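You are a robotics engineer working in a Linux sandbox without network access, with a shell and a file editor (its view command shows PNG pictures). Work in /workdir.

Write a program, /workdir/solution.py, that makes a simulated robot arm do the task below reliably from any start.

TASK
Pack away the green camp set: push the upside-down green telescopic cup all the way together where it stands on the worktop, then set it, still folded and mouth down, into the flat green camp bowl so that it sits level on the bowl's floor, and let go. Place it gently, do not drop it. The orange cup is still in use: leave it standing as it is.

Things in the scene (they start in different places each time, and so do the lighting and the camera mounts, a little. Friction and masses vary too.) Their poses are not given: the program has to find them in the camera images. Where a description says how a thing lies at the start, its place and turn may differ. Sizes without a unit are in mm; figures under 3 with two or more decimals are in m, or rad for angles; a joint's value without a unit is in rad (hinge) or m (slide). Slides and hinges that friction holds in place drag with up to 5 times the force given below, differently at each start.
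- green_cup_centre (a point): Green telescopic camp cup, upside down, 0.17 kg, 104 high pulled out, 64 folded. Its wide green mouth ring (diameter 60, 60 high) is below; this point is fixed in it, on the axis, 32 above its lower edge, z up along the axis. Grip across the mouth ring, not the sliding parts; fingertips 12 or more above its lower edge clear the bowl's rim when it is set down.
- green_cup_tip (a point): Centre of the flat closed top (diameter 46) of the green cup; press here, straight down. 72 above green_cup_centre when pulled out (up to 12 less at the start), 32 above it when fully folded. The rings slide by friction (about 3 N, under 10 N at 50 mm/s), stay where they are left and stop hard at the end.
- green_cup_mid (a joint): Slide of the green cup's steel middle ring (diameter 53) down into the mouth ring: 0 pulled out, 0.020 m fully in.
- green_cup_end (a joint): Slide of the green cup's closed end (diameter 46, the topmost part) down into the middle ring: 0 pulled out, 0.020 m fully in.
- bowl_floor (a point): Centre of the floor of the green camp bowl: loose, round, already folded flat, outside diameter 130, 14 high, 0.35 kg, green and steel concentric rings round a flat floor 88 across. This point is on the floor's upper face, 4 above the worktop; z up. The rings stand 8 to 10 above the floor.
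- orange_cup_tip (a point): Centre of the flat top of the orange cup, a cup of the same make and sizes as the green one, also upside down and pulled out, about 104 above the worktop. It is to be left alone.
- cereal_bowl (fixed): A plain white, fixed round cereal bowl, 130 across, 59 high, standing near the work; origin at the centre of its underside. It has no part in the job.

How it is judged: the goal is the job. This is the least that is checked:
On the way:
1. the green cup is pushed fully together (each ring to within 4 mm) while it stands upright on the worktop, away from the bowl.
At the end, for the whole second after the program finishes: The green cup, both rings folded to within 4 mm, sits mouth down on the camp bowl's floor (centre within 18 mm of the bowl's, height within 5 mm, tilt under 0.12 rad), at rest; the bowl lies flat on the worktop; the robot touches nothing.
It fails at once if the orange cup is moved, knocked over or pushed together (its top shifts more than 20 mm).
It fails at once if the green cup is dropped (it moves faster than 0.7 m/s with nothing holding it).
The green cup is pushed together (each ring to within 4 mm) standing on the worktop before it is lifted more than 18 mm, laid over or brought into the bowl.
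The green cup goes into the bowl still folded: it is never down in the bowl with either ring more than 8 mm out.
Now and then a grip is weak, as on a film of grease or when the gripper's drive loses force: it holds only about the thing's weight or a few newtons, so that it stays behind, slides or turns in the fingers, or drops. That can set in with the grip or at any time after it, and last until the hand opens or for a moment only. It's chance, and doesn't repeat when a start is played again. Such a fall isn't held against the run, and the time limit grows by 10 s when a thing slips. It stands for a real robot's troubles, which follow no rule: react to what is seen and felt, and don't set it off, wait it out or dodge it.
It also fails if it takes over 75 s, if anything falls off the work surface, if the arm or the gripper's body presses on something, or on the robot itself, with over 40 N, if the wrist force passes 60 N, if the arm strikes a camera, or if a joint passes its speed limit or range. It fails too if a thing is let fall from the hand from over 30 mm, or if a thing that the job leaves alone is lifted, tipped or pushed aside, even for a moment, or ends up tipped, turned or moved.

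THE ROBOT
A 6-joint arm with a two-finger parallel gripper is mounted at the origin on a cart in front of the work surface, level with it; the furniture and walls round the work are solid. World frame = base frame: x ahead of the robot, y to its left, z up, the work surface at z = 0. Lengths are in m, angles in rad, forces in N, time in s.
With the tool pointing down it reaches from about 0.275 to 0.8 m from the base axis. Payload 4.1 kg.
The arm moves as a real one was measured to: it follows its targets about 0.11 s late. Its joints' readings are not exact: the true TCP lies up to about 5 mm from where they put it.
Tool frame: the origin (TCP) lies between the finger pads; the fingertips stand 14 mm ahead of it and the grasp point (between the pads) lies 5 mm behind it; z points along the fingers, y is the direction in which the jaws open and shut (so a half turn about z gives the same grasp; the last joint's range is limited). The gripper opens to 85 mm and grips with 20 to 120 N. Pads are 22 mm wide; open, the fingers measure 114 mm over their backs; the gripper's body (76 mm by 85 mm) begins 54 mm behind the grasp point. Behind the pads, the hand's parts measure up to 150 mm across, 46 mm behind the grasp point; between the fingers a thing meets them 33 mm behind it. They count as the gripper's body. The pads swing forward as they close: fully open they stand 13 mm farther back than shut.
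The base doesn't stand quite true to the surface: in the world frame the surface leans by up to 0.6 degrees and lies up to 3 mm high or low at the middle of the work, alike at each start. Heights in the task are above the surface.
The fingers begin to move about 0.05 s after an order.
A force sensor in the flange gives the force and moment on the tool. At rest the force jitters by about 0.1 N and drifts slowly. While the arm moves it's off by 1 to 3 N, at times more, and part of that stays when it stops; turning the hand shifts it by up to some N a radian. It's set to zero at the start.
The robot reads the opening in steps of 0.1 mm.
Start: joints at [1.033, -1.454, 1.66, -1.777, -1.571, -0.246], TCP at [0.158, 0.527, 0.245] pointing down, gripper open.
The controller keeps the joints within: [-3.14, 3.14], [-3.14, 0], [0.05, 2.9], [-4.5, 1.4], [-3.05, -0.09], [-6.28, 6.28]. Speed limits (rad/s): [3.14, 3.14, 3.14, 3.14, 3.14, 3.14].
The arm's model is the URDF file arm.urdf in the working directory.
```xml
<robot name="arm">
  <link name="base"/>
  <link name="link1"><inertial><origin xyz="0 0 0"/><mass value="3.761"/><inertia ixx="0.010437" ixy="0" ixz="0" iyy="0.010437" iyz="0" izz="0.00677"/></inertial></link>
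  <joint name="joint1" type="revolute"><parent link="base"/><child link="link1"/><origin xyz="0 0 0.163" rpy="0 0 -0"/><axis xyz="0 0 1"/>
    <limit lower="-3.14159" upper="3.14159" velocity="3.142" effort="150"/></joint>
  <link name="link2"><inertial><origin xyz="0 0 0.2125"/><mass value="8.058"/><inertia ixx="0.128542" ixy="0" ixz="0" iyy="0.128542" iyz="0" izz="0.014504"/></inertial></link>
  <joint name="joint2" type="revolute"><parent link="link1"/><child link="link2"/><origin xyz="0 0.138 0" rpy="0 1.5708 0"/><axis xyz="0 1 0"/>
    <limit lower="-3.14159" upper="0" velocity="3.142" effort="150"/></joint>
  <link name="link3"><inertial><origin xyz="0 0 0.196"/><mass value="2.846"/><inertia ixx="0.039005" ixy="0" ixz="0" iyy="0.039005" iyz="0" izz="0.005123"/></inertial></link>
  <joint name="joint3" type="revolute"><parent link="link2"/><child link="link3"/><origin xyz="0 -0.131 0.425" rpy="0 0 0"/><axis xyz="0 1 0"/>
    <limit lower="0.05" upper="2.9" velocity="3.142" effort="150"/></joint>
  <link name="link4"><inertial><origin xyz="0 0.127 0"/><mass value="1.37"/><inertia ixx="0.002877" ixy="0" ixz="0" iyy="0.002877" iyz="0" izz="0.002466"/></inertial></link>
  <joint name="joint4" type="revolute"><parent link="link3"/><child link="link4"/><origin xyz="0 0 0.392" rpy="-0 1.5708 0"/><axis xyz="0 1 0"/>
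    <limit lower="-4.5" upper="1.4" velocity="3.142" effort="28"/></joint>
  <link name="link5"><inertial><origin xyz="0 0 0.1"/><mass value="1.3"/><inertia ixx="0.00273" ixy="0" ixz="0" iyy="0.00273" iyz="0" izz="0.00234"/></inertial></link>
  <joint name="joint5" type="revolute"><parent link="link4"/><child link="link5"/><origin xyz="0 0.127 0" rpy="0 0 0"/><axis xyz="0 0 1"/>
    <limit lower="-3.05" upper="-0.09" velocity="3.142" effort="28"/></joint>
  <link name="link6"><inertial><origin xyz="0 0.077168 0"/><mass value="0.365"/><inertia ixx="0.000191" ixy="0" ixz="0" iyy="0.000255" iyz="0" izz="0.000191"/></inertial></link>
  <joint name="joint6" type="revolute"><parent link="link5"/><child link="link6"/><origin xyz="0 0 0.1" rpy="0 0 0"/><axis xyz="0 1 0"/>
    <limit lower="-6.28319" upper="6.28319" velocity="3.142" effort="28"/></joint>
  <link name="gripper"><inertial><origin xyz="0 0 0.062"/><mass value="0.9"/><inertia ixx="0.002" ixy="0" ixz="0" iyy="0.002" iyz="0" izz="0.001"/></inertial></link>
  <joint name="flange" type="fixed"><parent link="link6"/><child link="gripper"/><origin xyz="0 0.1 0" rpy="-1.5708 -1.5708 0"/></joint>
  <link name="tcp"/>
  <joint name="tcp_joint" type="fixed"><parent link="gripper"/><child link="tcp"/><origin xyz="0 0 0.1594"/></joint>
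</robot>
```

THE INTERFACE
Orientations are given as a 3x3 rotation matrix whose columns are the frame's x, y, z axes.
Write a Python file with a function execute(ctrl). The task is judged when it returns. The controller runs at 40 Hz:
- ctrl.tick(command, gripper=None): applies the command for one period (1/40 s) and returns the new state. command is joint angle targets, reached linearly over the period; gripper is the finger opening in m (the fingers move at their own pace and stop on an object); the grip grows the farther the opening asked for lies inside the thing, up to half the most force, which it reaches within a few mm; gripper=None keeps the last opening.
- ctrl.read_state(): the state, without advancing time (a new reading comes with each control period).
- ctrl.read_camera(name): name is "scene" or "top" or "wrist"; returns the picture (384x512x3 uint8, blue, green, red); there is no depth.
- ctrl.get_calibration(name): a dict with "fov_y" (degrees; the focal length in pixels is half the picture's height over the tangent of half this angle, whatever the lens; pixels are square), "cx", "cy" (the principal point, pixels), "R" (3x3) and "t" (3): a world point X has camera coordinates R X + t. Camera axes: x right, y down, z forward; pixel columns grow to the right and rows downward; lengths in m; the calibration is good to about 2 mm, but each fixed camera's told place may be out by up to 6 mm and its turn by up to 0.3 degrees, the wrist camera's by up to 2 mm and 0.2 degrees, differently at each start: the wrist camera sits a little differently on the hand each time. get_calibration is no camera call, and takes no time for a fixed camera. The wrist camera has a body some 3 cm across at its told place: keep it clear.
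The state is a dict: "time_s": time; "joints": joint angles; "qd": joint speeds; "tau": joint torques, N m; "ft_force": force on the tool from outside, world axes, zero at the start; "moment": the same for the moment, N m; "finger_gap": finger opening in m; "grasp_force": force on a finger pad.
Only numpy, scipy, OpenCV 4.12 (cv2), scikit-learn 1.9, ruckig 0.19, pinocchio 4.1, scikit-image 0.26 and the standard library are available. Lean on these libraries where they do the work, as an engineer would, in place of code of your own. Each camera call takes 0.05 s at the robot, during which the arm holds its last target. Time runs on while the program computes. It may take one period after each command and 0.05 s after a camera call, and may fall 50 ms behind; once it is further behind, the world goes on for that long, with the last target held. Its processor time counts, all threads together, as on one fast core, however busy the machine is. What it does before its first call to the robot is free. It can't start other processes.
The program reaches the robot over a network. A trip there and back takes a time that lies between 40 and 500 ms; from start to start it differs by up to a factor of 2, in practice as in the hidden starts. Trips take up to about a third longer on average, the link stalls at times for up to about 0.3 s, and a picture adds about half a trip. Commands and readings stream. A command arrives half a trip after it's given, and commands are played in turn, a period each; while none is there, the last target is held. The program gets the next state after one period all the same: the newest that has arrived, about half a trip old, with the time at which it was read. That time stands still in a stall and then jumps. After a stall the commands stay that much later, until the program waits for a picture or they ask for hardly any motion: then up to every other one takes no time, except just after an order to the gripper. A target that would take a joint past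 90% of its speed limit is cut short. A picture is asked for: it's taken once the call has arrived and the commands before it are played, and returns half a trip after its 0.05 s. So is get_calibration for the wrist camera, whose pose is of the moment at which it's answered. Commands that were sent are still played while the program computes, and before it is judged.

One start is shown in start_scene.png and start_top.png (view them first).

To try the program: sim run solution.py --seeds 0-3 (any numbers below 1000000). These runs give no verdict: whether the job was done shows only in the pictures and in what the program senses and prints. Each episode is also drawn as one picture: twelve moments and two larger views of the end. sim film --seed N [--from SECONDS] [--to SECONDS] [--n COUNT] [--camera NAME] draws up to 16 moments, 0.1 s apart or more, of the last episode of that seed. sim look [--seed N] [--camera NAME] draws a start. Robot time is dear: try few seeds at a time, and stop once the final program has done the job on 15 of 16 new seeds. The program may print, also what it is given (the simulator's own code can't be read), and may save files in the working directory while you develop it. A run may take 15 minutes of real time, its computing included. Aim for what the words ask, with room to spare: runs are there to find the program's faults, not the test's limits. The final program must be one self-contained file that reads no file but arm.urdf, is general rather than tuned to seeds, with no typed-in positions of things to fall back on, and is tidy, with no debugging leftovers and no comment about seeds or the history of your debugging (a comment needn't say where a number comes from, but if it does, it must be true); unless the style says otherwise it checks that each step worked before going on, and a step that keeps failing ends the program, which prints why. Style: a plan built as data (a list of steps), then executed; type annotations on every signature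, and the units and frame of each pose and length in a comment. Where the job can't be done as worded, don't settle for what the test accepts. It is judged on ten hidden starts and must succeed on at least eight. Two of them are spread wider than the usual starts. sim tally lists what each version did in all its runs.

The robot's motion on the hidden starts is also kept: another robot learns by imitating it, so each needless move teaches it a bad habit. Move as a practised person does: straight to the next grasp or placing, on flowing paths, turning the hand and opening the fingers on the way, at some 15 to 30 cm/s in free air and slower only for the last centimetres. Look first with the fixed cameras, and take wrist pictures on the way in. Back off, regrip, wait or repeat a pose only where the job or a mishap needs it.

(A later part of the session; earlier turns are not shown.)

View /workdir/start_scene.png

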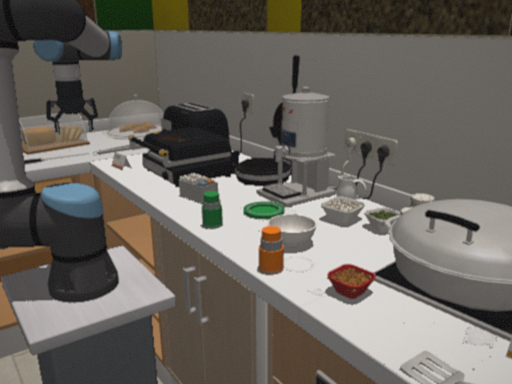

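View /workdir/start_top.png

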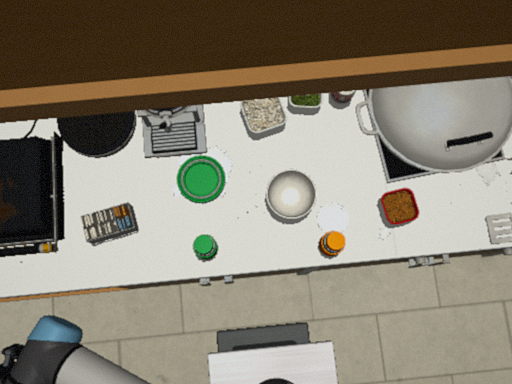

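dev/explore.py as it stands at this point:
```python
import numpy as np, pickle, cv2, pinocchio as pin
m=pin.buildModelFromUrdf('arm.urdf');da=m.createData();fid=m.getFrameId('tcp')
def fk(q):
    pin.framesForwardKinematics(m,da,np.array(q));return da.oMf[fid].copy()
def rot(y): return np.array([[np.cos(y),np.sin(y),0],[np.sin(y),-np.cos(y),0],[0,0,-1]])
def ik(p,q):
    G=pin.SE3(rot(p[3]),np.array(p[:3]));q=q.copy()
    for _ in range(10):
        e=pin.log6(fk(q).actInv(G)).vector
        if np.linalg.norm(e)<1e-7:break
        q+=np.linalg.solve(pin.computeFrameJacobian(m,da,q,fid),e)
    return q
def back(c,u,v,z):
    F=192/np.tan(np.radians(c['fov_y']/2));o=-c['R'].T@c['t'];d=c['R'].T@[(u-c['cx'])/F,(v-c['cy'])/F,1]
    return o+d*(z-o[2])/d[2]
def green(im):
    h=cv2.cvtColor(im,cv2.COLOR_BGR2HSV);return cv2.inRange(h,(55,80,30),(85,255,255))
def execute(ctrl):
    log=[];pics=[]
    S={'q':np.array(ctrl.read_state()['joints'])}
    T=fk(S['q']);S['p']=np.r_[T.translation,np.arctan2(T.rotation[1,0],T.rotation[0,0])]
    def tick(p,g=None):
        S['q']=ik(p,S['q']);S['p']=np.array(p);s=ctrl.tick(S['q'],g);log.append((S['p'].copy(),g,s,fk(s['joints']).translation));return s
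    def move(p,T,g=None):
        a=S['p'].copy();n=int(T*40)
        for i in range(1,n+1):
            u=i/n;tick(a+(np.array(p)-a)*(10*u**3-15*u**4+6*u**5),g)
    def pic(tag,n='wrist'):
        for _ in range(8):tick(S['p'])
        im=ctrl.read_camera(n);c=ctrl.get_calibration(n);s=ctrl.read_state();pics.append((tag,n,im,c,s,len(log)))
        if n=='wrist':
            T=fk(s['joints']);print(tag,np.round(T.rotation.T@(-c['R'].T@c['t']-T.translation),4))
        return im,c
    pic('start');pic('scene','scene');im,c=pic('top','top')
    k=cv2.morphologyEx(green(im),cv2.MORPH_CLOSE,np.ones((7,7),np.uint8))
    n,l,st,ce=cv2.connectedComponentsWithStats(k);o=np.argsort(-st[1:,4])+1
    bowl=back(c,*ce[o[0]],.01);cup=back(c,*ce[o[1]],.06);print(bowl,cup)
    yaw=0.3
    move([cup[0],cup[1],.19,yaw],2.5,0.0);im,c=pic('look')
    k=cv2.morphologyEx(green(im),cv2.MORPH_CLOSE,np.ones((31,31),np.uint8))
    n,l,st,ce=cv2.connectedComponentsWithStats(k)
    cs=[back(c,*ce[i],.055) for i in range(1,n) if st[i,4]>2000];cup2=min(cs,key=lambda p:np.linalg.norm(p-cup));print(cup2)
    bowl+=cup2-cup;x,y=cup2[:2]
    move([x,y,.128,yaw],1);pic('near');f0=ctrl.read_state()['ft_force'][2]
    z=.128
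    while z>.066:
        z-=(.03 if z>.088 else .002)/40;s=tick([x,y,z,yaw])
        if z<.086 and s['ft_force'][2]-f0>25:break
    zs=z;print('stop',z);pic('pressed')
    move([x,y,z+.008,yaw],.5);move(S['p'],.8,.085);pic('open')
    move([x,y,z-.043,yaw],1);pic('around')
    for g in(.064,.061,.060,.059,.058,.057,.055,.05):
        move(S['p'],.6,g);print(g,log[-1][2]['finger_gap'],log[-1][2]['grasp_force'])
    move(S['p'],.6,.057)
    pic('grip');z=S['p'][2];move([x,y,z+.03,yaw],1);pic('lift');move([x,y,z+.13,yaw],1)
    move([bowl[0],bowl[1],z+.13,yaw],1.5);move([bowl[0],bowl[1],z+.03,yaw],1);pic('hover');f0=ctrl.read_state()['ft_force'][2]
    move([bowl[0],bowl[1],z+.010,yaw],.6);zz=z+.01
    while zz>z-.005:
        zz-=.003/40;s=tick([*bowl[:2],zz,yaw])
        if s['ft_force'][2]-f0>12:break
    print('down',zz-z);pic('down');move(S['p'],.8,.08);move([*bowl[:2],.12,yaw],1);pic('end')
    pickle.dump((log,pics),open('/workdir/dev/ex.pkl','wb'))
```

```bash
cd /workdir; cat > solution.py <<'E'
"""Fold the green telescopic cup where it stands, then set it into the green camp bowl.

Units are m, rad, N and s. Points are in the world (robot base) frame unless a comment says
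otherwise. The hand always points down, so a hand pose is [x, y, z, yaw]: the TCP in the world
frame, and the heading of the tool's x axis (the wrist camera's side) about world z.
"""
from __future__ import annotations

from collections import Counter
from dataclasses import dataclass, field
from typing import Any, Callable

import cv2
import numpy as np
import pinocchio as pin
from ruckig import InputParameter, Ruckig, Trajectory
from scipy.optimize import least_squares
from scipy.spatial import cKDTree
from scipy.spatial.transform import Rotation

Array = np.ndarray
cv2.setNumThreads(1)

# The things: lengths in m, heights above each thing's own underside.
MOUTH_RADIUS, MIDDLE_RADIUS, END_RADIUS = 0.030, 0.0265, 0.023
LIP_HEIGHT = 0.003  # steel band at the mouth ring's lower edge
MOUTH_HEIGHT, FOLDED_HEIGHT, OPEN_HEIGHT = 0.060, 0.064, 0.104
RING_TRAVEL = 0.020
BOWL_RADIUS, BOWL_FLOOR, BOWL_HEIGHT = 0.065, 0.004, 0.014
CEREAL_RADIUS, CEREAL_HEIGHT = 0.065, 0.059

# The hand: lengths in m, tool frame.
TIP_AHEAD = 0.014  # shut fingertips ahead of the TCP
HAND_HALF_LENGTH, HAND_HALF_WIDTH = 0.075, 0.022  # finger linkage seen from above
CARRY_RADIUS = 0.050  # the cup with the fingers on it, seen from above
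OPEN_GAP, GRIP_GAP = 0.080, 0.059  # finger openings round the cup and on it

# Heights in m.
LOOK_HEIGHT = 0.190  # TCP above the worktop for a picture of the cup
GRIP_HEIGHT = 0.033  # TCP above the held cup's lower edge
CARRY_LIFT = 0.058  # held cup above the worktop: the fingers pass over it if it slips out
LEAVE_HEIGHT = 0.120  # TCP above the worktop at the end

# Motion: s, m/s, m/s^2, m/s^3, rad/s.
PERIOD = 0.025
FREE_SPEED, CARRY_SPEED, NEAR_SPEED, FOLD_SPEED, CREEP_SPEED = 0.30, 0.22, 0.15, 0.04, 0.006
ACCELERATION, JERK = 0.9, 7.0
TURN_SPEED = 1.2

# Forces in N.
STOP_FORCE, FOLD_FORCE_CAP = 22.0, 36.0  # the first is above the rings' greatest drag
TOUCH_FORCE, PLACE_FORCE_CAP = 4.5, 20.0
GRIP_FORCE, LEAST_GRIP_FORCE = 22.0, 12.0  # light: a jammed cup slides before the wrist overloads
GRIP_STIFFNESS = 28e3  # N per m of opening asked for inside the cup

# The part of the worktop that is searched and carried over: world frame, m.
WORK_X, WORK_Y = (0.35, 0.76), (-0.50, 0.50)
MAP_CELL = 0.002
MAX_FAILURES = 3


class StepFailed(Exception):
    """A step's check did not hold; the message says why."""


# ---------------------------------------------------------------------------------- vision

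@dataclass(frozen=True)
class View:
    """A picture and the camera that took it."""
    image: Array  # BGR
    intrinsics: Array  # 3x3, pixels
    pose: pin.SE3  # camera in the world frame, m

    def rays(self, pixels: Array) -> Array:
        """World directions through pixels (column, row)."""
        homogeneous = np.column_stack([pixels, np.ones(len(pixels))])
        return homogeneous @ np.linalg.inv(self.intrinsics).T @ self.pose.rotation.T

    def plan_view(self, height: float) -> Array:
        """The picture on the plane z = height (m) over the work area: rows x, columns y."""
        cell_to_world = np.array([[0, MAP_CELL, WORK_X[0]], [MAP_CELL, 0, WORK_Y[0]], [0, 0, height]])
        cell_to_world[:, 2] -= self.pose.translation
        size = (round(np.ptp(WORK_Y) / MAP_CELL), round(np.ptp(WORK_X) / MAP_CELL))
        return cv2.warpPerspective(self.image, self.intrinsics @ self.pose.rotation.T @ cell_to_world, size,
                                   flags=cv2.INTER_LINEAR | cv2.WARP_INVERSE_MAP,
                                   borderMode=cv2.BORDER_REPLICATE)


@dataclass(frozen=True)
class Layout:
    """Where things stand: world xy, m."""
    cup: Array
    bowl: Array
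    orange: Array
    cereal: Array
    clutter: Array  # Nx2, points on the outlines of everything else


@dataclass(frozen=True)
class Cup:
    """The green cup as seen by the wrist camera."""
    base: Array  # centre of the lower edge, world frame, m
    tilt: float  # from upright, rad
    pulled_out: float  # both rings together, m


def camera_model(calibration: dict[str, Any]) -> tuple[Array, pin.SE3]:
    """Intrinsics (pixels) and the camera's pose in the world frame (m)."""
    focal = 192 / np.tan(np.radians(calibration["fov_y"]) / 2)
    intrinsics = np.array([[focal, 0, calibration["cx"]], [0, focal, calibration["cy"]], [0, 0, 1]])
    return intrinsics, pin.SE3(np.array(calibration["R"]), np.array(calibration["t"])).inverse()


def green_mask(image: Array) -> Array:
    """Camp-set green, in light or in shadow."""
    blue, green, red = cv2.split(cv2.GaussianBlur(image.astype(np.float32), (0, 0), 0.8))
    return green - np.maximum(blue, red) > 4 + 0.16 * green


def orange_mask(image: Array) -> Array:
    """Strong reds, oranges and yellows."""
    blue, green, red = cv2.split(image.astype(np.float32))
    return (red > green) & (red - blue > 15 + 0.4 * red)


def cell_centres(cells: Array) -> Array:
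    """World xy (m) of plan-view cells (row, column)."""
    return np.asarray(cells) * MAP_CELL + (WORK_X[0], WORK_Y[0])


def blank_disc(plan: Array, centre: Array, radius: float) -> Array:
    """A copy of a plan-view map with a disc (world xy and radius, m) set to zero."""
    row, column = np.round((centre - cell_centres([0, 0])) / MAP_CELL).astype(int)
    return cv2.circle(plan.astype(np.float32), (int(column), int(row)), round(radius / MAP_CELL), 0, -1)


def find_disc(mask: Array, radius: float, name: str) -> Array:
    """World xy (m) of the patch in a plan-view mask most like a lone disc of this radius (m)."""
    reach = round((radius + 0.025) / MAP_CELL)
    distance = np.hypot(*np.mgrid[-reach:reach + 1, -reach:reach + 1]) * MAP_CELL
    inside, around = distance <= radius, (distance > radius + 0.006) & (distance <= radius + 0.025)
    score = cv2.filter2D(mask.astype(np.float32), -1, inside / inside.sum() - around / around.sum(),
                         borderType=cv2.BORDER_CONSTANT)
    if score.max() < 0.35:
        raise StepFailed(f"the top camera does not show the {name}")
    return cell_centres(np.unravel_index(score.argmax(), score.shape))


def find_cereal_bowl(view: View, camp_bowl: Array) -> Array:
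    """World xy (m) of the clearest circle of its size, other than the camp bowl (world xy, m)."""
    grey = cv2.GaussianBlur(cv2.cvtColor(view.plan_view(CEREAL_HEIGHT), cv2.COLOR_BGR2GRAY), (0, 0), 1)
    radius = round(CEREAL_RADIUS / MAP_CELL)
    circles = cv2.HoughCircles(grey, cv2.HOUGH_GRADIENT, 1, radius, param1=40, param2=12,
                               minRadius=radius - 3, maxRadius=radius + 2)
    for column, row, _ in [] if circles is None else circles[0]:
        centre = cell_centres([row, column])
        if np.linalg.norm(centre - camp_bowl) > BOWL_RADIUS:
            return centre
    raise StepFailed("the top camera does not show the cereal bowl")


def find_layout(view: View) -> Layout:
    """Find everything in the top camera's picture."""
    bowl = find_disc(green_mask(view.plan_view(BOWL_HEIGHT / 2)), BOWL_RADIUS, "camp bowl")
    # The bowl is blanked where the camera's slant puts it in the plane of the cups.
    eye = view.pose.translation
    bowl_at_cups = bowl + (eye[:2] - bowl) * (FOLDED_HEIGHT - BOWL_HEIGHT / 2) / eye[2]
    cups = view.plan_view(FOLDED_HEIGHT)
    cup = find_disc(blank_disc(green_mask(cups), bowl_at_cups, BOWL_RADIUS + 0.002), MOUTH_RADIUS, "green cup")
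    orange = find_disc(orange_mask(cups), MOUTH_RADIUS, "orange cup")
    outlines = cv2.Canny(cv2.GaussianBlur(cups, (0, 0), 1.2), 60, 140)
    outlines = blank_disc(outlines, bowl_at_cups, BOWL_RADIUS + 0.012)
    outlines = blank_disc(outlines, cup, MOUTH_RADIUS + 0.020)
    return Layout(cup, bowl, orange, find_cereal_bowl(view, bowl), cell_centres(np.argwhere(outlines > 0)))


def green_outline(view: View) -> Array:
    """World directions of the rays that graze the borders of the green patches."""
    mask = green_mask(view.image).astype(np.uint8)
    mask = cv2.resize(cv2.medianBlur(mask, 3), None, fx=2, fy=2, interpolation=cv2.INTER_NEAREST)
    contours = [c[::8, 0] for c in cv2.findContours(mask, cv2.RETR_LIST, cv2.CHAIN_APPROX_NONE)[0] if len(c) > 100]
    points = np.vstack(contours + [np.empty((0, 2))])
    off_border = np.all((points > 1) & (points < np.array(mask.shape[::-1]) - 2), axis=1)
    return view.rays((points[off_border] - 0.5) / 2)


def axis_offsets(eye: Array, rays: Array, low: float, high: float) -> Array:
    """Each ray's nearest approach (x + iy, m) to the z axis between two heights (m).

    eye (..., 3) is the camera's place and rays (N, 3) its directions, in the thing's own frame.
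    """
    slope = (rays[:, 0] + 1j * rays[:, 1]) / -rays[:, 2]
    foot, above = (eye[..., 0] + 1j * eye[..., 1])[..., None], eye[..., 2, None]
    drop = np.clip(-(foot * slope.conj()).real / (np.abs(slope) ** 2 + 1e-12), above - high, above - low)
    return foot + slope * drop


def cup_misses(eye: Array, rays: Array, middle_out: float, end_out: float) -> Array:
    """By how much (m) each ray misses the outline of the mouth ring, middle ring and end (cup frame)."""
    middle_top = (MOUTH_HEIGHT + FOLDED_HEIGHT) / 2 + middle_out
    parts = ((MOUTH_RADIUS, LIP_HEIGHT, MOUTH_HEIGHT), (MIDDLE_RADIUS, MOUTH_HEIGHT, middle_top),
             (END_RADIUS, middle_top, FOLDED_HEIGHT + middle_out + end_out))
    return np.array([np.abs(np.abs(axis_offsets(eye, rays, low, high)) - radius) for radius, low, high in parts])


def share_seen(offsets: Array) -> float:
    """The share of a full turn covered by outline points (x + iy round the axis)."""
    return len(np.unique(np.floor(np.angle(offsets) / (2 * np.pi) * 18))) / 18


def grid_around(centre: Array, reach: float, step: float) -> Array:
    """Points (world frame, m) on a level square grid round centre."""
    line = np.arange(-reach, reach + step / 2, step)
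    return centre + np.stack(np.meshgrid(line, line, [0.0]), axis=-1).reshape(-1, 3)


def fit_cup(view: View, candidates: Array, ring_out: float, may_tilt: bool) -> Cup:
    """Fit the cup to the green outlines, from the best of the candidate bases (world frame, m).

    ring_out (m) is how far each ring is expected to stand out.
    """
    eye, rays = view.pose.translation, green_outline(view)
    if len(rays) < 30:
        raise StepFailed("the wrist camera shows nothing green")
    sample = rays[::1 + len(rays) // 200]
    fits = np.exp(-(cup_misses(eye - candidates, sample, ring_out, ring_out) / 0.0025) ** 2)
    guess = candidates[(fits[0].sum(axis=-1) + 2 * fits[2].sum(axis=-1)).argmax()]
    rays = rays[cup_misses(eye - guess, rays, ring_out, ring_out).min(axis=0) < 0.010]

    # Unknowns: base xyz (world frame, m), the two rings' travel (m), tilt about x and y (rad).
    start = np.array([*guess, ring_out, ring_out, 0.0, 0.0])
    spread = np.array([0.02, 0.02, 0.008, 0.004, 0.004] + 2 * [0.1 if may_tilt else 0.002])

    def in_cup_frame(p: Array) -> tuple[Array, Array]:
        turn = Rotation.from_rotvec([p[5], p[6], 0.0]).as_matrix()
        return (eye - p[:3]) @ turn, rays @ turn

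    def residuals(steps: Array, tolerance: float) -> Array:
        p = start + steps * spread
        misses = cup_misses(*in_cup_frame(p), p[3], p[4]).min(axis=0) / tolerance
        return np.concatenate([np.sqrt(np.log1p(misses ** 2)), steps])

    steps = np.zeros(len(start))
    for tolerance in (0.002, 0.0007):
        steps = least_squares(residuals, steps, args=(tolerance,), max_nfev=15, ftol=1e-3).x
    p = start + steps * spread
    on_end = cup_misses(*in_cup_frame(p), p[3], p[4])[2] < 0.001
    top = FOLDED_HEIGHT + p[3] + p[4]
    if share_seen(axis_offsets(*in_cup_frame(p), top - p[4], top)[on_end]) < 0.6:
        raise StepFailed("the wrist camera shows no standing green cup")
    return Cup(p[:3], float(np.hypot(p[5], p[6])), float(p[3] + p[4]))


def fit_bowl(view: View, guess: Array) -> Array:
    """Centre of the camp bowl (world xy, m) from its outer edge; guess is its underside (world, m)."""
    eye, rays = view.pose.translation, green_outline(view)

    def offsets(base: Array) -> Array:
        return axis_offsets(eye - base, rays, BOWL_FLOOR, BOWL_HEIGHT - BOWL_FLOOR)

    def misses(xy: Array) -> Array:
        return np.abs(offsets(np.append(xy, guess[2]))) - BOWL_RADIUS

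    candidates = grid_around(guess, 0.030, 0.003)
    fits = np.exp(-((np.abs(offsets(candidates)) - BOWL_RADIUS) / 0.003) ** 2).sum(axis=-1)
    centre = least_squares(misses, candidates[fits.argmax(), :2], loss="arctan", f_scale=0.002, x_scale=0.01).x
    if share_seen(offsets(np.append(centre, guess[2]))[np.abs(misses(centre)) < 0.002]) < 0.35:
        raise StepFailed("the wrist camera does not show the camp bowl's edge")
    return centre


# ------------------------------------------------------------------------------------ paths

def profile(distance: float, speed: float, start_speed: float = 0.0, end_speed: float = 0.0) -> Array:
    """Jerk-limited progress (m) over a distance (m), one value per period; speeds in m/s."""
    request, trajectory = InputParameter(1), Trajectory(1)
    request.current_position, request.current_velocity = [0.0], [start_speed]
    request.target_position, request.target_velocity = [distance], [end_speed]
    request.max_velocity, request.max_acceleration, request.max_jerk = [speed], [ACCELERATION], [JERK]
    Ruckig(1).calculate(request, trajectory)
    times = np.linspace(0, trajectory.duration, max(1, round(trajectory.duration / PERIOD)) + 1)[1:]
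    return np.array([trajectory.at_time(t)[0][0] for t in times])


def bowed_line(shift: Array, bow: float, progress: Array) -> Array:
    """Points along a pose shift (world frame; m, rad), bowed to its left by bow (m) halfway."""
    left = np.zeros(len(shift))
    left[:2] = np.array([-shift[1], shift[0]]) / max(np.hypot(*shift[:2]), 1e-9)
    return np.outer(progress, shift) + np.outer(4 * bow * progress * (1 - progress), left)


def stroke(shift: Array, speed: float, bow: float = 0.0) -> Array:
    """Pose offsets (world frame; m, rad), one per period, for a shift from rest to rest."""
    progress = np.linspace(0, 1, 50)
    steps = np.linalg.norm(np.diff(bowed_line(shift, bow, progress)[:, :3], axis=0), axis=1)
    along = np.cumsum(np.append(0.0, np.maximum(steps, 1e-9)))
    along *= max(1.0, abs(shift[3]) * speed / TURN_SPEED / along[-1])
    return bowed_line(shift, bow, np.interp(profile(along[-1], speed), along, progress))


def rise(height: float) -> Array:
    """A pose shift straight up by height (m)."""
    return np.array([0.0, 0.0, height, 0.0])


def descent(first: float, second: float, second_speed: float) -> Array:
    """Pose offsets: quickly down by first (m), then on by second (m), slowing to a creep."""
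    quick = profile(first, NEAR_SPEED, end_speed=second_speed)
    slow = profile(second, second_speed, second_speed, CREEP_SPEED)
    return np.outer(np.append(quick, first + slow), rise(-1.0))


def overlay(*strokes: tuple[int, Array]) -> Array:
    """Add up strokes, each given with the period in which it starts, into one flowing path."""
    length = max(start + len(offsets) for start, offsets in strokes)
    return sum(offsets[np.clip(np.arange(length) - start, 0, len(offsets) - 1)]
               * (np.arange(length) >= start)[:, None] for start, offsets in strokes)


def clearances(layout: Layout, points: Array) -> tuple[Array, Array, Array]:
    """Distances (m) from points (world xy, m) to the orange cup, the cereal bowl and the clutter."""
    return (np.linalg.norm(points - layout.orange, axis=-1) - MOUTH_RADIUS,
            np.linalg.norm(points - layout.cereal, axis=-1) - CEREAL_RADIUS,
            cKDTree(layout.clutter).query(points)[0])


def choose_yaw(layout: Layout, place: Array, yaw: float) -> float:
    """The hand heading (rad) nearest to yaw that leaves the fingers room at place (world xy, m)."""
    yaws = yaw + np.radians(np.arange(-90, 91, 5))
    jaw_axes = np.column_stack([np.sin(yaws), -np.cos(yaws)])
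    spine = np.linspace(-1, 1, 7) * (HAND_HALF_LENGTH - HAND_HALF_WIDTH)
    room = clearances(layout, place + spine[None, :, None] * jaw_axes[:, None, :])
    cost = 0.03 * np.abs(yaws - yaw)
    for distances, wanted, weight in zip(room, (0.045, 0.030, 0.030), (3.0, 2.0, 0.7)):
        cost += weight * np.clip(1 - (distances.min(axis=1) - HAND_HALF_WIDTH) / wanted, 0, None) ** 2
    return float(yaws[cost.argmin()])


def choose_route(layout: Layout, start: Array, goal: Array) -> tuple[float, float]:
    """Sideways bow and lift (m) of the carry between two places (world xy, m).

    Low and round the other things if there is room, so that a slipping cup falls on bare
    worktop; straight over them if not.
    """
    def room(bow: float) -> tuple[bool, bool, bool]:
        points = start + bowed_line(goal - start, bow, np.linspace(0, 1, 41))
        orange, cereal, clutter = clearances(layout, points)

        def enough(distances: Array, wanted: float) -> bool:
            return distances.min() >= min(wanted, min(distances[0], distances[-1]) - 0.005)

        in_area = enough(points[:, 0] - WORK_X[0], 0.06) and enough(WORK_X[1] - points[:, 0], 0.08)
        return (enough(orange, CARRY_RADIUS + 0.025), enough(cereal, MOUTH_RADIUS + 0.020),
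                bow == 0 or (in_area and enough(clutter, MOUTH_RADIUS + 0.010)))

    widest = min(10, int(35 * np.linalg.norm(goal - start)))
    for bow in sorted(0.01 * np.arange(-widest, widest + 1), key=abs):
        if all(room(bow)):
            return float(bow), CARRY_LIFT
    return 0.0, (CEREAL_HEIGHT if room(0.0)[0] else OPEN_HEIGHT) + 0.025


# ------------------------------------------------------------------------------------ robot

class Robot:
    """Streams hand poses to the controller and reads its senses."""

    def __init__(self, ctrl: Any) -> None:
        self.model = pin.buildModelFromUrdf("arm.urdf")
        self.data = self.model.createData()
        self.tcp_frame = self.model.getFrameId("tcp")
        self.ctrl = ctrl
        self.state = ctrl.read_state()
        self.joints = np.array(self.state["joints"])  # last targets, rad
        tcp = self.tcp(self.joints)
        self.pose = np.append(tcp.translation, np.arctan2(tcp.rotation[1, 0], tcp.rotation[0, 0]))  # last target
        self.wrist_intrinsics, camera = camera_model(ctrl.get_calibration("wrist"))
        self.wrist_mount = tcp.actInv(camera)  # camera in the tool frame, m
        self.gap: float | None = None  # finger opening asked for, m
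        self.recent = [self.state]  # the last few distinct readings

    def tcp(self, joints: Array) -> pin.SE3:
        """The tool frame in the world frame (m) at these joint angles (rad)."""
        pin.framesForwardKinematics(self.model, self.data, np.asarray(joints))
        return self.data.oMf[self.tcp_frame].copy()

    def position(self) -> Array:
        """The TCP as last read, world frame, m."""
        return self.tcp(self.state["joints"]).translation

    def push(self) -> float:
        """Upward force on the tool (N), smoothed."""
        return float(np.median([state["ft_force"][2] for state in self.recent]))

    def hand_empty(self) -> bool:
        """Whether the pads have shut as far as asked and feel nothing."""
        return all(s["grasp_force"] < 0.2 and s["finger_gap"] < self.gap + 0.0005 for s in self.recent)

    def command(self, pose: Array) -> None:
        """Send one period's target: a hand pose (world frame; m, rad)."""
        cos, sin = np.cos(pose[3]), np.sin(pose[3])
        goal = pin.SE3(np.array([[cos, sin, 0], [sin, -cos, 0], [0, 0, -1.0]]), np.array(pose[:3]))
        joints = self.joints.copy()
        for _ in range(3):
            error = pin.log6(self.tcp(joints).actInv(goal)).vector
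            joints += np.linalg.solve(pin.computeFrameJacobian(self.model, self.data, joints, self.tcp_frame), error)
        if np.abs(joints - self.joints).max() > 0.8 * self.model.velocityLimit.min() * PERIOD:
            raise StepFailed("the path leaves the arm's reach")
        self.joints, self.pose = joints, np.array(pose)
        self.state = self.ctrl.tick(joints, self.gap)
        if self.state["time_s"] > self.recent[-1]["time_s"]:
            self.recent = self.recent[-2:] + [self.state]

    def follow(self, offsets: Array, alarm: Callable[[], bool] | None = None) -> bool:
        """Run through offsets from the present pose; on the alarm, brake along them and return False."""
        path = self.pose + offsets
        for index, pose in enumerate(path):
            self.command(pose)
            if alarm is not None and alarm():
                for at in index + np.cumsum(np.linspace(0.85, 0.0, 7)):
                    self.command(np.array([np.interp(at, np.arange(len(path)), column) for column in path.T]))
                return False
        return True

    def hold(self, longest: float, until: Callable[[], bool] | None = None) -> bool:
        """Stay put for at most longest (s); return whether the condition came true."""
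        for _ in range(round(longest / PERIOD)):
            self.command(self.pose)
            if until is not None and until():
                return True
        return False

    def creep_down(self, lowest: float, felt: Callable[[], bool], force_cap: float) -> bool:
        """Lower the TCP until contact is felt or it is at lowest (world z, m); return whether felt.

        The target never leads the last reading by more than the arm gives under force_cap (N),
        which bounds the force however late the readings come.
        """
        give = 2.7e-5 + 1.14e-4 * np.sum(self.pose[:2] ** 2)  # m/N, measured; it grows with the reach
        for _ in range(round(10.0 / PERIOD)):
            if felt():
                return True
            height = self.position()[2]
            if height <= lowest:
                break
            step = np.clip(self.pose[2] - (height - force_cap * give), 0.0, CREEP_SPEED * PERIOD)
            self.command(self.pose + rise(-step))
        return False

    def top_view(self) -> View:
        """A picture from the fixed top camera."""
        return View(self.ctrl.read_camera("top"), *camera_model(self.ctrl.get_calibration("top")))

    def wrist_view(self) -> View:
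        """A picture from the wrist camera, once the arm has caught up with its target."""
        self.hold(0.1)
        image = self.ctrl.read_camera("wrist")
        self.state = self.ctrl.read_state()
        self.recent = self.recent[-2:] + [self.state]
        return View(image, self.wrist_intrinsics, self.tcp(self.state["joints"]) * self.wrist_mount)


# ------------------------------------------------------------------------------------ steps

@dataclass
class Job:
    """What is known so far: world frame, m."""
    robot: Robot
    layout: Layout = field(init=False)
    cup: Array = field(init=False)  # centre of the cup's lower edge, where it was last known to be
    bowl: Array = field(init=False)  # xy of the camp bowl's centre
    worktop: float = 0.0  # z of the worktop as the arm's readings have it
    hang: float = GRIP_HEIGHT  # the held cup's lower edge below the TCP
    hang_doubt: float = 0.0  # how much lower than that it may reach
    done: bool = False


def survey(job: Job) -> None:
    """Find the things with the top camera."""
    job.layout = find_layout(job.robot.top_view())
    job.cup, job.bowl = np.append(job.layout.cup, 0.0), job.layout.bowl


def reach_over_cup(job: Job) -> None:
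    """Go above the cup, turning the hand and shutting the fingers on the way."""
    robot = job.robot
    robot.gap = 0.0
    goal = np.array([*job.cup[:2], LOOK_HEIGHT, choose_yaw(job.layout, job.cup[:2], robot.pose[3])])
    robot.follow(stroke(goal - robot.pose, FREE_SPEED))


def aim_at_cup(job: Job) -> None:
    """Pin the cup down with the wrist camera, and carry the correction over to the bowl."""
    cup = fit_cup(job.robot.wrist_view(), grid_around(job.cup, 0.027, 0.003), 0.85 * RING_TRAVEL, may_tilt=False)
    print(f"  cup at {np.round(cup.base, 4)} m, pulled out by {cup.pulled_out:.4f} m")
    job.cup = np.append(cup.base[:2], 0.0)
    job.bowl = job.layout.bowl + job.cup[:2] - job.layout.cup


def fold_cup(job: Job) -> None:
    """Press the cup's top down with the shut fingertips until the rings stop hard."""
    robot = job.robot
    unloaded = robot.push()

    def stopped() -> bool:
        return robot.push() - unloaded > STOP_FORCE

    above, folded = OPEN_HEIGHT + TIP_AHEAD + 0.005, FOLDED_HEIGHT + TIP_AHEAD  # TCP heights, m
    line_up = stroke(np.array([*(job.cup[:2] - robot.pose[:2]), 0.0, 0.0]), NEAR_SPEED)
    press = descent(robot.pose[2] - above, above - folded - 0.006, FOLD_SPEED)
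    robot.follow(overlay((0, line_up), (0, press)), stopped)
    felt = robot.creep_down(folded - 0.010, stopped, FOLD_FORCE_CAP)
    job.worktop = job.cup[2] = robot.position()[2] - folded
    print(f"  pressed to {job.worktop:+.4f} m from the nominal folded height")
    if not felt or job.worktop > 0.008:
        raise StepFailed("the rings did not stop at the folded height" if felt else "no hard stop was felt")


def back_off(job: Job) -> None:
    """Go straight up to where the cup can be seen."""
    job.robot.follow(stroke(rise(LOOK_HEIGHT - job.robot.pose[2]), NEAR_SPEED))


def lower_round_cup(job: Job, lead_in: list[tuple[int, Array]], start: int) -> None:
    """After the lead-in strokes, from period start on, bring the open fingers down round the cup."""
    robot = job.robot
    unloaded = robot.push() if robot.state["grasp_force"] < 1 else 0.0
    shift = np.append(job.cup + (0, 0, GRIP_HEIGHT), robot.pose[3]) - robot.pose
    shift[:3] -= sum(offsets[-1, :3] for _, offsets in lead_in)
    robot.follow(overlay(*lead_in, (start, stroke(shift, NEAR_SPEED))))
    del unloaded


def open_round_cup(job: Job) -> None:
    """Ease off the cup's top, spread the fingers and lower them round the mouth ring."""
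    robot = job.robot
    ease = job.cup[2] + FOLDED_HEIGHT + TIP_AHEAD + 0.003 - robot.pose[2]
    path = overlay((0, stroke(rise(ease), NEAR_SPEED)),
                   (23, stroke(rise(job.cup[2] + GRIP_HEIGHT - robot.pose[2] - ease), NEAR_SPEED)))
    robot.follow(path[:6])
    robot.gap = OPEN_GAP
    robot.follow(path[6:] - path[5])


def grip_cup(job: Job) -> None:
    """Shut the fingers on the mouth ring and check that they hold it."""
    robot = job.robot
    robot.gap = GRIP_GAP

    def settled() -> bool:
        gaps = [state["finger_gap"] for state in robot.recent]
        return max(gaps) < 2 * MOUTH_RADIUS + 0.004 and np.ptp(gaps) < 0.0003

    def firm() -> bool:
        return robot.state["grasp_force"] > LEAST_GRIP_FORCE

    robot.hold(1.5, settled)
    if not firm():
        robot.gap -= (GRIP_FORCE - robot.state["grasp_force"]) / GRIP_STIFFNESS
        if not robot.hold(0.8, firm):
            raise StepFailed(f"the grip is weak: {robot.state['grasp_force']:.1f} N "
                             f"at an opening of {robot.state['finger_gap']:.4f} m")
    print(f"  grip {robot.state['grasp_force']:.1f} N at an opening of {robot.state['finger_gap']:.4f} m")
    job.hang, job.hang_doubt = robot.pose[2] - job.cup[2], 0.0


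def note_fall(job: Job) -> StepFailed:
    """Remember the spot under the hand as the cup's place, and give the failure to raise."""
    job.cup = np.append(job.robot.tcp(job.robot.recent[0]["joints"]).translation[:2], job.worktop)
    return StepFailed("the cup slipped out of the fingers")


def follow_with_cup(job: Job, offsets: Array, alarm: Callable[[], bool] | None = None) -> None:
    """Follow pose offsets (world frame; m, rad), braking on the alarm and failing if the cup is lost."""
    falls: list[StepFailed] = []

    def watch() -> bool:
        if job.robot.hand_empty():
            falls.append(note_fall(job))
        return bool(falls) or (alarm is not None and alarm())

    job.robot.follow(offsets, watch)
    if falls:
        raise falls[0]


def carry_cup(job: Job) -> None:
    """Lift the cup and swing it over the bowl in one movement."""
    robot = job.robot
    bow, lift = choose_route(job.layout, robot.pose[:2], job.bowl)
    print(f"  route bowed by {bow:.2f} m, lifted by {lift:.3f} m")
    turn = choose_yaw(job.layout, job.bowl, robot.pose[3]) - robot.pose[3]
    up = stroke(rise(job.worktop + lift + job.hang - robot.pose[2]), CARRY_SPEED)
    across = stroke(np.array([*(job.bowl - robot.pose[:2]), 0.0, turn]), CARRY_SPEED, bow)
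    down = stroke(rise(CARRY_LIFT - lift), CARRY_SPEED)
    set_off = int(np.argmax(up[:, 2] > up[-1, 2] - 0.025))
    come_down = set_off + int(np.argmax(np.linalg.norm(across[:, :2] - across[-1, :2], axis=1) < 0.025))
    follow_with_cup(job, overlay((0, up), (set_off, across), (come_down, down)))


def aim_at_bowl(job: Job) -> None:
    """See where the bowl is, and how the cup now sits in the fingers."""
    robot = job.robot
    view = robot.wrist_view()
    if robot.hand_empty():
        raise note_fall(job)
    job.cup = np.append(robot.pose[:2], job.worktop)
    held = robot.position() - (0, 0, job.hang)
    slides = np.outer(np.arange(-0.004, 0.042, 0.002), (0, 0, -1))
    cup = fit_cup(view, (grid_around(held, 0.003, 0.003)[:, None] + slides).reshape(-1, 3), 0.0, may_tilt=True)
    job.bowl = fit_bowl(view, np.append(job.bowl, job.worktop))
    slid = held[2] - cup.base[2]
    print(f"  bowl at {np.round(job.bowl, 4)} m; held cup {np.round(cup.base - held, 4)} m from its place, "
          f"tilt {cup.tilt:.3f} rad, pulled out by {cup.pulled_out:.4f} m")
    if slid > 0.003 or cup.tilt > 0.08:
        job.hang += slid
        job.hang_doubt = 0.002 + MOUTH_RADIUS * np.sin(cup.tilt)


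def set_cup_down(job: Job) -> None:
    """Lower the cup into the bowl until it is felt to stand on the floor."""
    robot = job.robot
    unloaded = robot.push()

    def touching() -> bool:
        return robot.push() - unloaded > TOUCH_FORCE

    def jammed() -> bool:
        return robot.push() - unloaded > 2 * TOUCH_FORCE

    seated = job.worktop + BOWL_FLOOR + job.hang  # TCP height, m
    drop = max(robot.pose[2] - seated - job.hang_doubt - 0.004, 0.002)
    line_up = stroke(np.array([*(job.bowl - robot.pose[:2]), 0.0, 0.0]), NEAR_SPEED)
    lower = np.outer(profile(drop, NEAR_SPEED, end_speed=CREEP_SPEED), rise(-1.0))
    follow_with_cup(job, overlay((0, line_up), (0, lower)), jammed)
    job.cup = np.append(job.bowl, job.worktop + BOWL_FLOOR)
    # In a weak grip the cup slides up the pads instead of pushing back; the last look decides.
    felt = robot.creep_down(seated - 0.005, touching, PLACE_FORCE_CAP)
    print(f"  contact {'felt' if felt else 'not felt'} at {robot.position()[2] - seated:+.4f} m from the expected height")


def let_go(job: Job) -> None:
    """Open the fingers and draw them up clear of the cup."""
    robot = job.robot
    robot.gap = OPEN_GAP
    robot.hold(0.15)
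    robot.follow(stroke(rise(job.worktop + LEAVE_HEIGHT - robot.pose[2]), NEAR_SPEED))
    if robot.state["finger_gap"] < 2 * MOUTH_RADIUS + 0.005:
        raise StepFailed("the fingers did not open")


def placement_fault(job: Job, view: View, cup: Cup) -> str | None:
    """Why the cup does not count as packed away, or None if it does."""
    job.bowl = fit_bowl(view, np.append(job.bowl, job.worktop))
    off_centre = np.linalg.norm(cup.base[:2] - job.bowl)
    print(f"  cup {off_centre:.4f} m off the bowl's centre, {cup.base[2] - job.worktop:.4f} m above the worktop, "
          f"tilt {cup.tilt:.3f} rad, pulled out by {cup.pulled_out:.4f} m")
    if off_centre > 0.012 or cup.tilt > 0.10:
        return "the cup does not sit level in the middle of the bowl"
    return "the cup is not folded" if cup.pulled_out > 0.006 else None


def check_result(job: Job) -> None:
    """Look at the cup in the bowl."""
    view = job.robot.wrist_view()
    fault = placement_fault(job, view, fit_cup(view, grid_around(job.cup, 0.027, 0.003), 0.0, may_tilt=True))
    if fault:
        raise StepFailed(fault)
    job.done = True


def reopen(job: Job) -> None:
    """Open the fingers where they are, for a fresh grip."""
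    robot = job.robot
    robot.gap = OPEN_GAP
    if not robot.hold(1.5, lambda: robot.state["finger_gap"] > 2 * MOUTH_RADIUS + 0.005):
        raise StepFailed("the fingers did not open")


def look_for_cup(job: Job) -> None:
    """Go above where the cup was last and find it; it may already be in its place."""
    robot = job.robot
    robot.gap = OPEN_GAP
    up = stroke(rise(LOOK_HEIGHT - robot.pose[2]), CARRY_SPEED)
    turn = choose_yaw(job.layout, job.cup[:2], robot.pose[3]) - robot.pose[3]
    back = stroke(np.array([*(job.cup[:2] - robot.pose[:2]), 0.0, turn]), CARRY_SPEED)
    robot.follow(overlay((4, up), (4 + len(up) // 2, back)))
    view = robot.wrist_view()
    cup = fit_cup(view, grid_around(np.append(job.cup[:2], job.worktop + BOWL_FLOOR), 0.10, 0.004), 0.0, may_tilt=True)
    print(f"  cup at {np.round(cup.base, 4)} m, tilt {cup.tilt:.3f} rad")
    job.cup = np.append(cup.base[:2], job.worktop)
    if np.linalg.norm(cup.base[:2] - job.bowl) < BOWL_RADIUS + MOUTH_RADIUS:
        job.cup[2] = np.clip(cup.base[2], job.worktop + BOWL_FLOOR, job.worktop + BOWL_HEIGHT)
        job.done = placement_fault(job, view, cup) is None


def return_to_cup(job: Job) -> None:
    """Line the open fingers up over the found cup and lower them round it."""
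    robot = job.robot
    turn = choose_yaw(job.layout, job.cup[:2], robot.pose[3]) - robot.pose[3]
    line_up = stroke(np.array([*(job.cup[:2] - robot.pose[:2]), 0.0, turn]), CARRY_SPEED)
    down = stroke(rise(job.cup[2] + GRIP_HEIGHT - robot.pose[2]), NEAR_SPEED)
    robot.follow(overlay((0, line_up), (max(0, len(line_up) - 16), down)))


# ------------------------------------------------------------------------------------- plan

Action = Callable[[Job], None]


@dataclass(frozen=True)
class Step:
    """An action, the actions that mend its failure, and the action the plan then resumes from."""
    action: Action
    mend: tuple[Action, ...] = ()
    resume: Action | None = None  # None: the same action again


FETCH_AGAIN = (look_for_cup, return_to_cup)
PLAN = [
    Step(survey),
    Step(reach_over_cup),
    Step(aim_at_cup),
    Step(fold_cup, mend=(back_off,), resume=aim_at_cup),
    Step(open_round_cup),
    Step(grip_cup, mend=(reopen,)),
    Step(carry_cup, mend=FETCH_AGAIN, resume=grip_cup),
    Step(aim_at_bowl, mend=FETCH_AGAIN, resume=grip_cup),
    Step(set_cup_down, mend=FETCH_AGAIN, resume=grip_cup),
    Step(let_go),
    Step(check_result, mend=FETCH_AGAIN, resume=grip_cup),
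]


def execute(ctrl: Any) -> None:
    """Work through the plan; a step that keeps failing ends the program."""
    job = Job(Robot(ctrl))
    failures: Counter[str] = Counter()
    queue = list(PLAN)
    while queue and not job.done:
        step = queue.pop(0)
        name = step.action.__name__
        print(f"{job.robot.state['time_s']:5.1f} s: {name}")
        try:
            step.action(job)
        except StepFailed as failure:
            print(f"  failed: {failure}")
            failures[name] += 1
            if failures[name] >= MAX_FAILURES:
                print(f"Giving up: {name} failed {MAX_FAILURES} times, last because {failure}.")
                return
            if step.resume is None:
                queue.insert(0, step)
            else:
                queue = PLAN[[s.action for s in PLAN].index(step.resume):]
            queue = [Step(action) for action in step.mend] + queue
    print("Done: the folded cup sits in the camp bowl.")
E
python - <<'E'
import re
s=open('/workdir/solution.py').read()
s=re.sub(r'def lower_round_cup.*?\n\n\n','',s,flags=re.S,count=1)
open('/workdir/solution.py','w').write(s)
E
for s in $(seq 12 35); do sim look --seed $s --camera top >/dev/null; done
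cat > dev/t1.py <<'E'
import sys,pickle,time;sys.path.insert(0,'.')
from solution import *
np.set_printoptions(precision=4,suppress=True,linewidth=150)
log,pics=pickle.load(open('dev/ex.pkl','rb'))
m=pin.buildModelFromUrdf('arm.urdf');da=m.createData();f=m.getFrameId('tcp')
for tag,n,im,c,s,i in pics:
    v=View(im,*camera_model(c));pin.framesForwardKinematics(m,da,s['joints']);p=da.oMf[f].translation.copy()
    t=time.process_time()
    try:
        if tag in('look','near'):print(tag,fit_cup(v,grid_around(np.array([.465,.12,0]),.027,.003),.017,False))
        if tag in('open','around','grip','pressed'):print(tag,fit_cup(v,grid_around(np.array([.465,.12,0]),.027,.003),0,True))
        if tag in('lift','hover','down'):print(tag,p-[0,0,.0324],fit_cup(v,grid_around(p-[0,0,.0324],.003,.003),0,True))
        if tag=='end':print(tag,fit_cup(v,grid_around(np.array([.6,-.15,0.004]),.1,.004),0,True))
        if tag in('hover','down','end'):print(fit_bowl(v,np.array([.61,-.1,0])))
    except StepFailed as e:print(tag,e)
    print('   t',round(time.process_time()-t,3))
c=pics[2][3];out=[]
import glob
for i in range(10,46):
    v=View(cv2.imread(f'pics/look_{i}.png'),*camera_model(c));t=time.process_time()
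    im=v.plan_view(.06)
    try:
        L=find_layout(v)
        P=lambda p:(int((p[1]-WORK_Y[0])/MAP_CELL),int((p[0]-WORK_X[0])/MAP_CELL))
        for q in L.clutter:im[P(q)[::-1]]=(255,0,255)
        for q,r,col in((L.cup,15,(255,0,0)),(L.bowl,32,(255,0,0)),(L.orange,15,(0,0,255)),(L.cereal,32,(0,255,255))):cv2.circle(im,P(q),r,col)
        y1=choose_yaw(L,L.cup,1.279);y2=choose_yaw(L,L.bowl,y1);bow,lift=choose_route(L,L.cup,L.bowl)
        for q,y in((L.cup,y1),(L.bowl,y2)):
            a=np.array([np.sin(y),-np.cos(y)])*.075;cv2.line(im,P(q-a),P(q+a),(0,0,0),2);cv2.circle(im,P(q+.075*np.array([np.cos(y),np.sin(y)])),5,(0,0,0))
        for q in L.cup+bowed_line(L.bowl-L.cup,bow,np.linspace(0,1,20)):cv2.circle(im,P(q),1,(255,0,0))
        cv2.putText(im,f'{i-10} {lift:.3f} {np.degrees(y1):.0f} {np.degrees(y2):.0f}',(0,15),0,.5,(0,0,255),2)
    except StepFailed as e:print(i,e)
    out.append(im)
print(time.process_time()-t)
cv2.imwrite('m1.png',np.vstack([np.hstack(out[i:i+4]) for i in range(0,36,4)]))
E
OMP_NUM_THREADS=1 OPENBLAS_NUM_THREADS=1 python dev/t1.py
```

View /workdir/m1.png

```text
   t 0.0
   t 0.0
   t 0.0
look Cup(base=array([ 0.4576,  0.1094, -0.0082]), tilt=0.0012344208642735821, pulled_out=0.036562426662447384)
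   t 0.023
near Cup(base=array([ 0.4574,  0.1092, -0.0083]), tilt=0.001705032772013057, pulled_out=0.0369300584321941)
   t 0.017
pressed Cup(base=array([ 0.4571,  0.1091, -0.0048]), tilt=0.012458530971306796, pulled_out=-0.000922103118688306)
   t 0.02
open Cup(base=array([ 0.4574,  0.1091, -0.0043]), tilt=0.011856618718220142, pulled_out=-0.0005354254477628745)
   t 0.015
around Cup(base=array([ 0.4572,  0.109 , -0.0035]), tilt=0.01346932347614882, pulled_out=-0.0006334293622800939)
   t 0.018
grip Cup(base=array([ 0.4578,  0.1083, -0.0031]), tilt=0.013861437217194955, pulled_out=-0.0009023961355835997)
   t 0.017
lift [0.4584 0.1097 0.0296] Cup(base=array([0.4574, 0.1083, 0.0264]), tilt=0.014950816943019914, pulled_out=-0.0009761305519515266)
   t 0.013
hover [ 0.6219 -0.1072  0.0295] Cup(base=array([ 0.6228, -0.1077,  0.0268]), tilt=0.01081350483763232, pulled_out=-0.0008018587830751312)
[ 0.6202 -0.1091]
   t 0.034
down [ 0.6228 -0.1075  0.0051] Cup(base=array([ 0.6233, -0.1081,  0.0025]), tilt=0.006620639038344864, pulled_out=-0.0008345730861458497)
[ 0.6201 -0.1091]
   t 0.023
end Cup(base=array([ 0.6258, -0.107 ,  0.0197]), tilt=0.01919101998375211, pulled_out=-0.006206834639015297)
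[ 0.6202 -0.1089]
   t 0.071
0.024682520000000263
```

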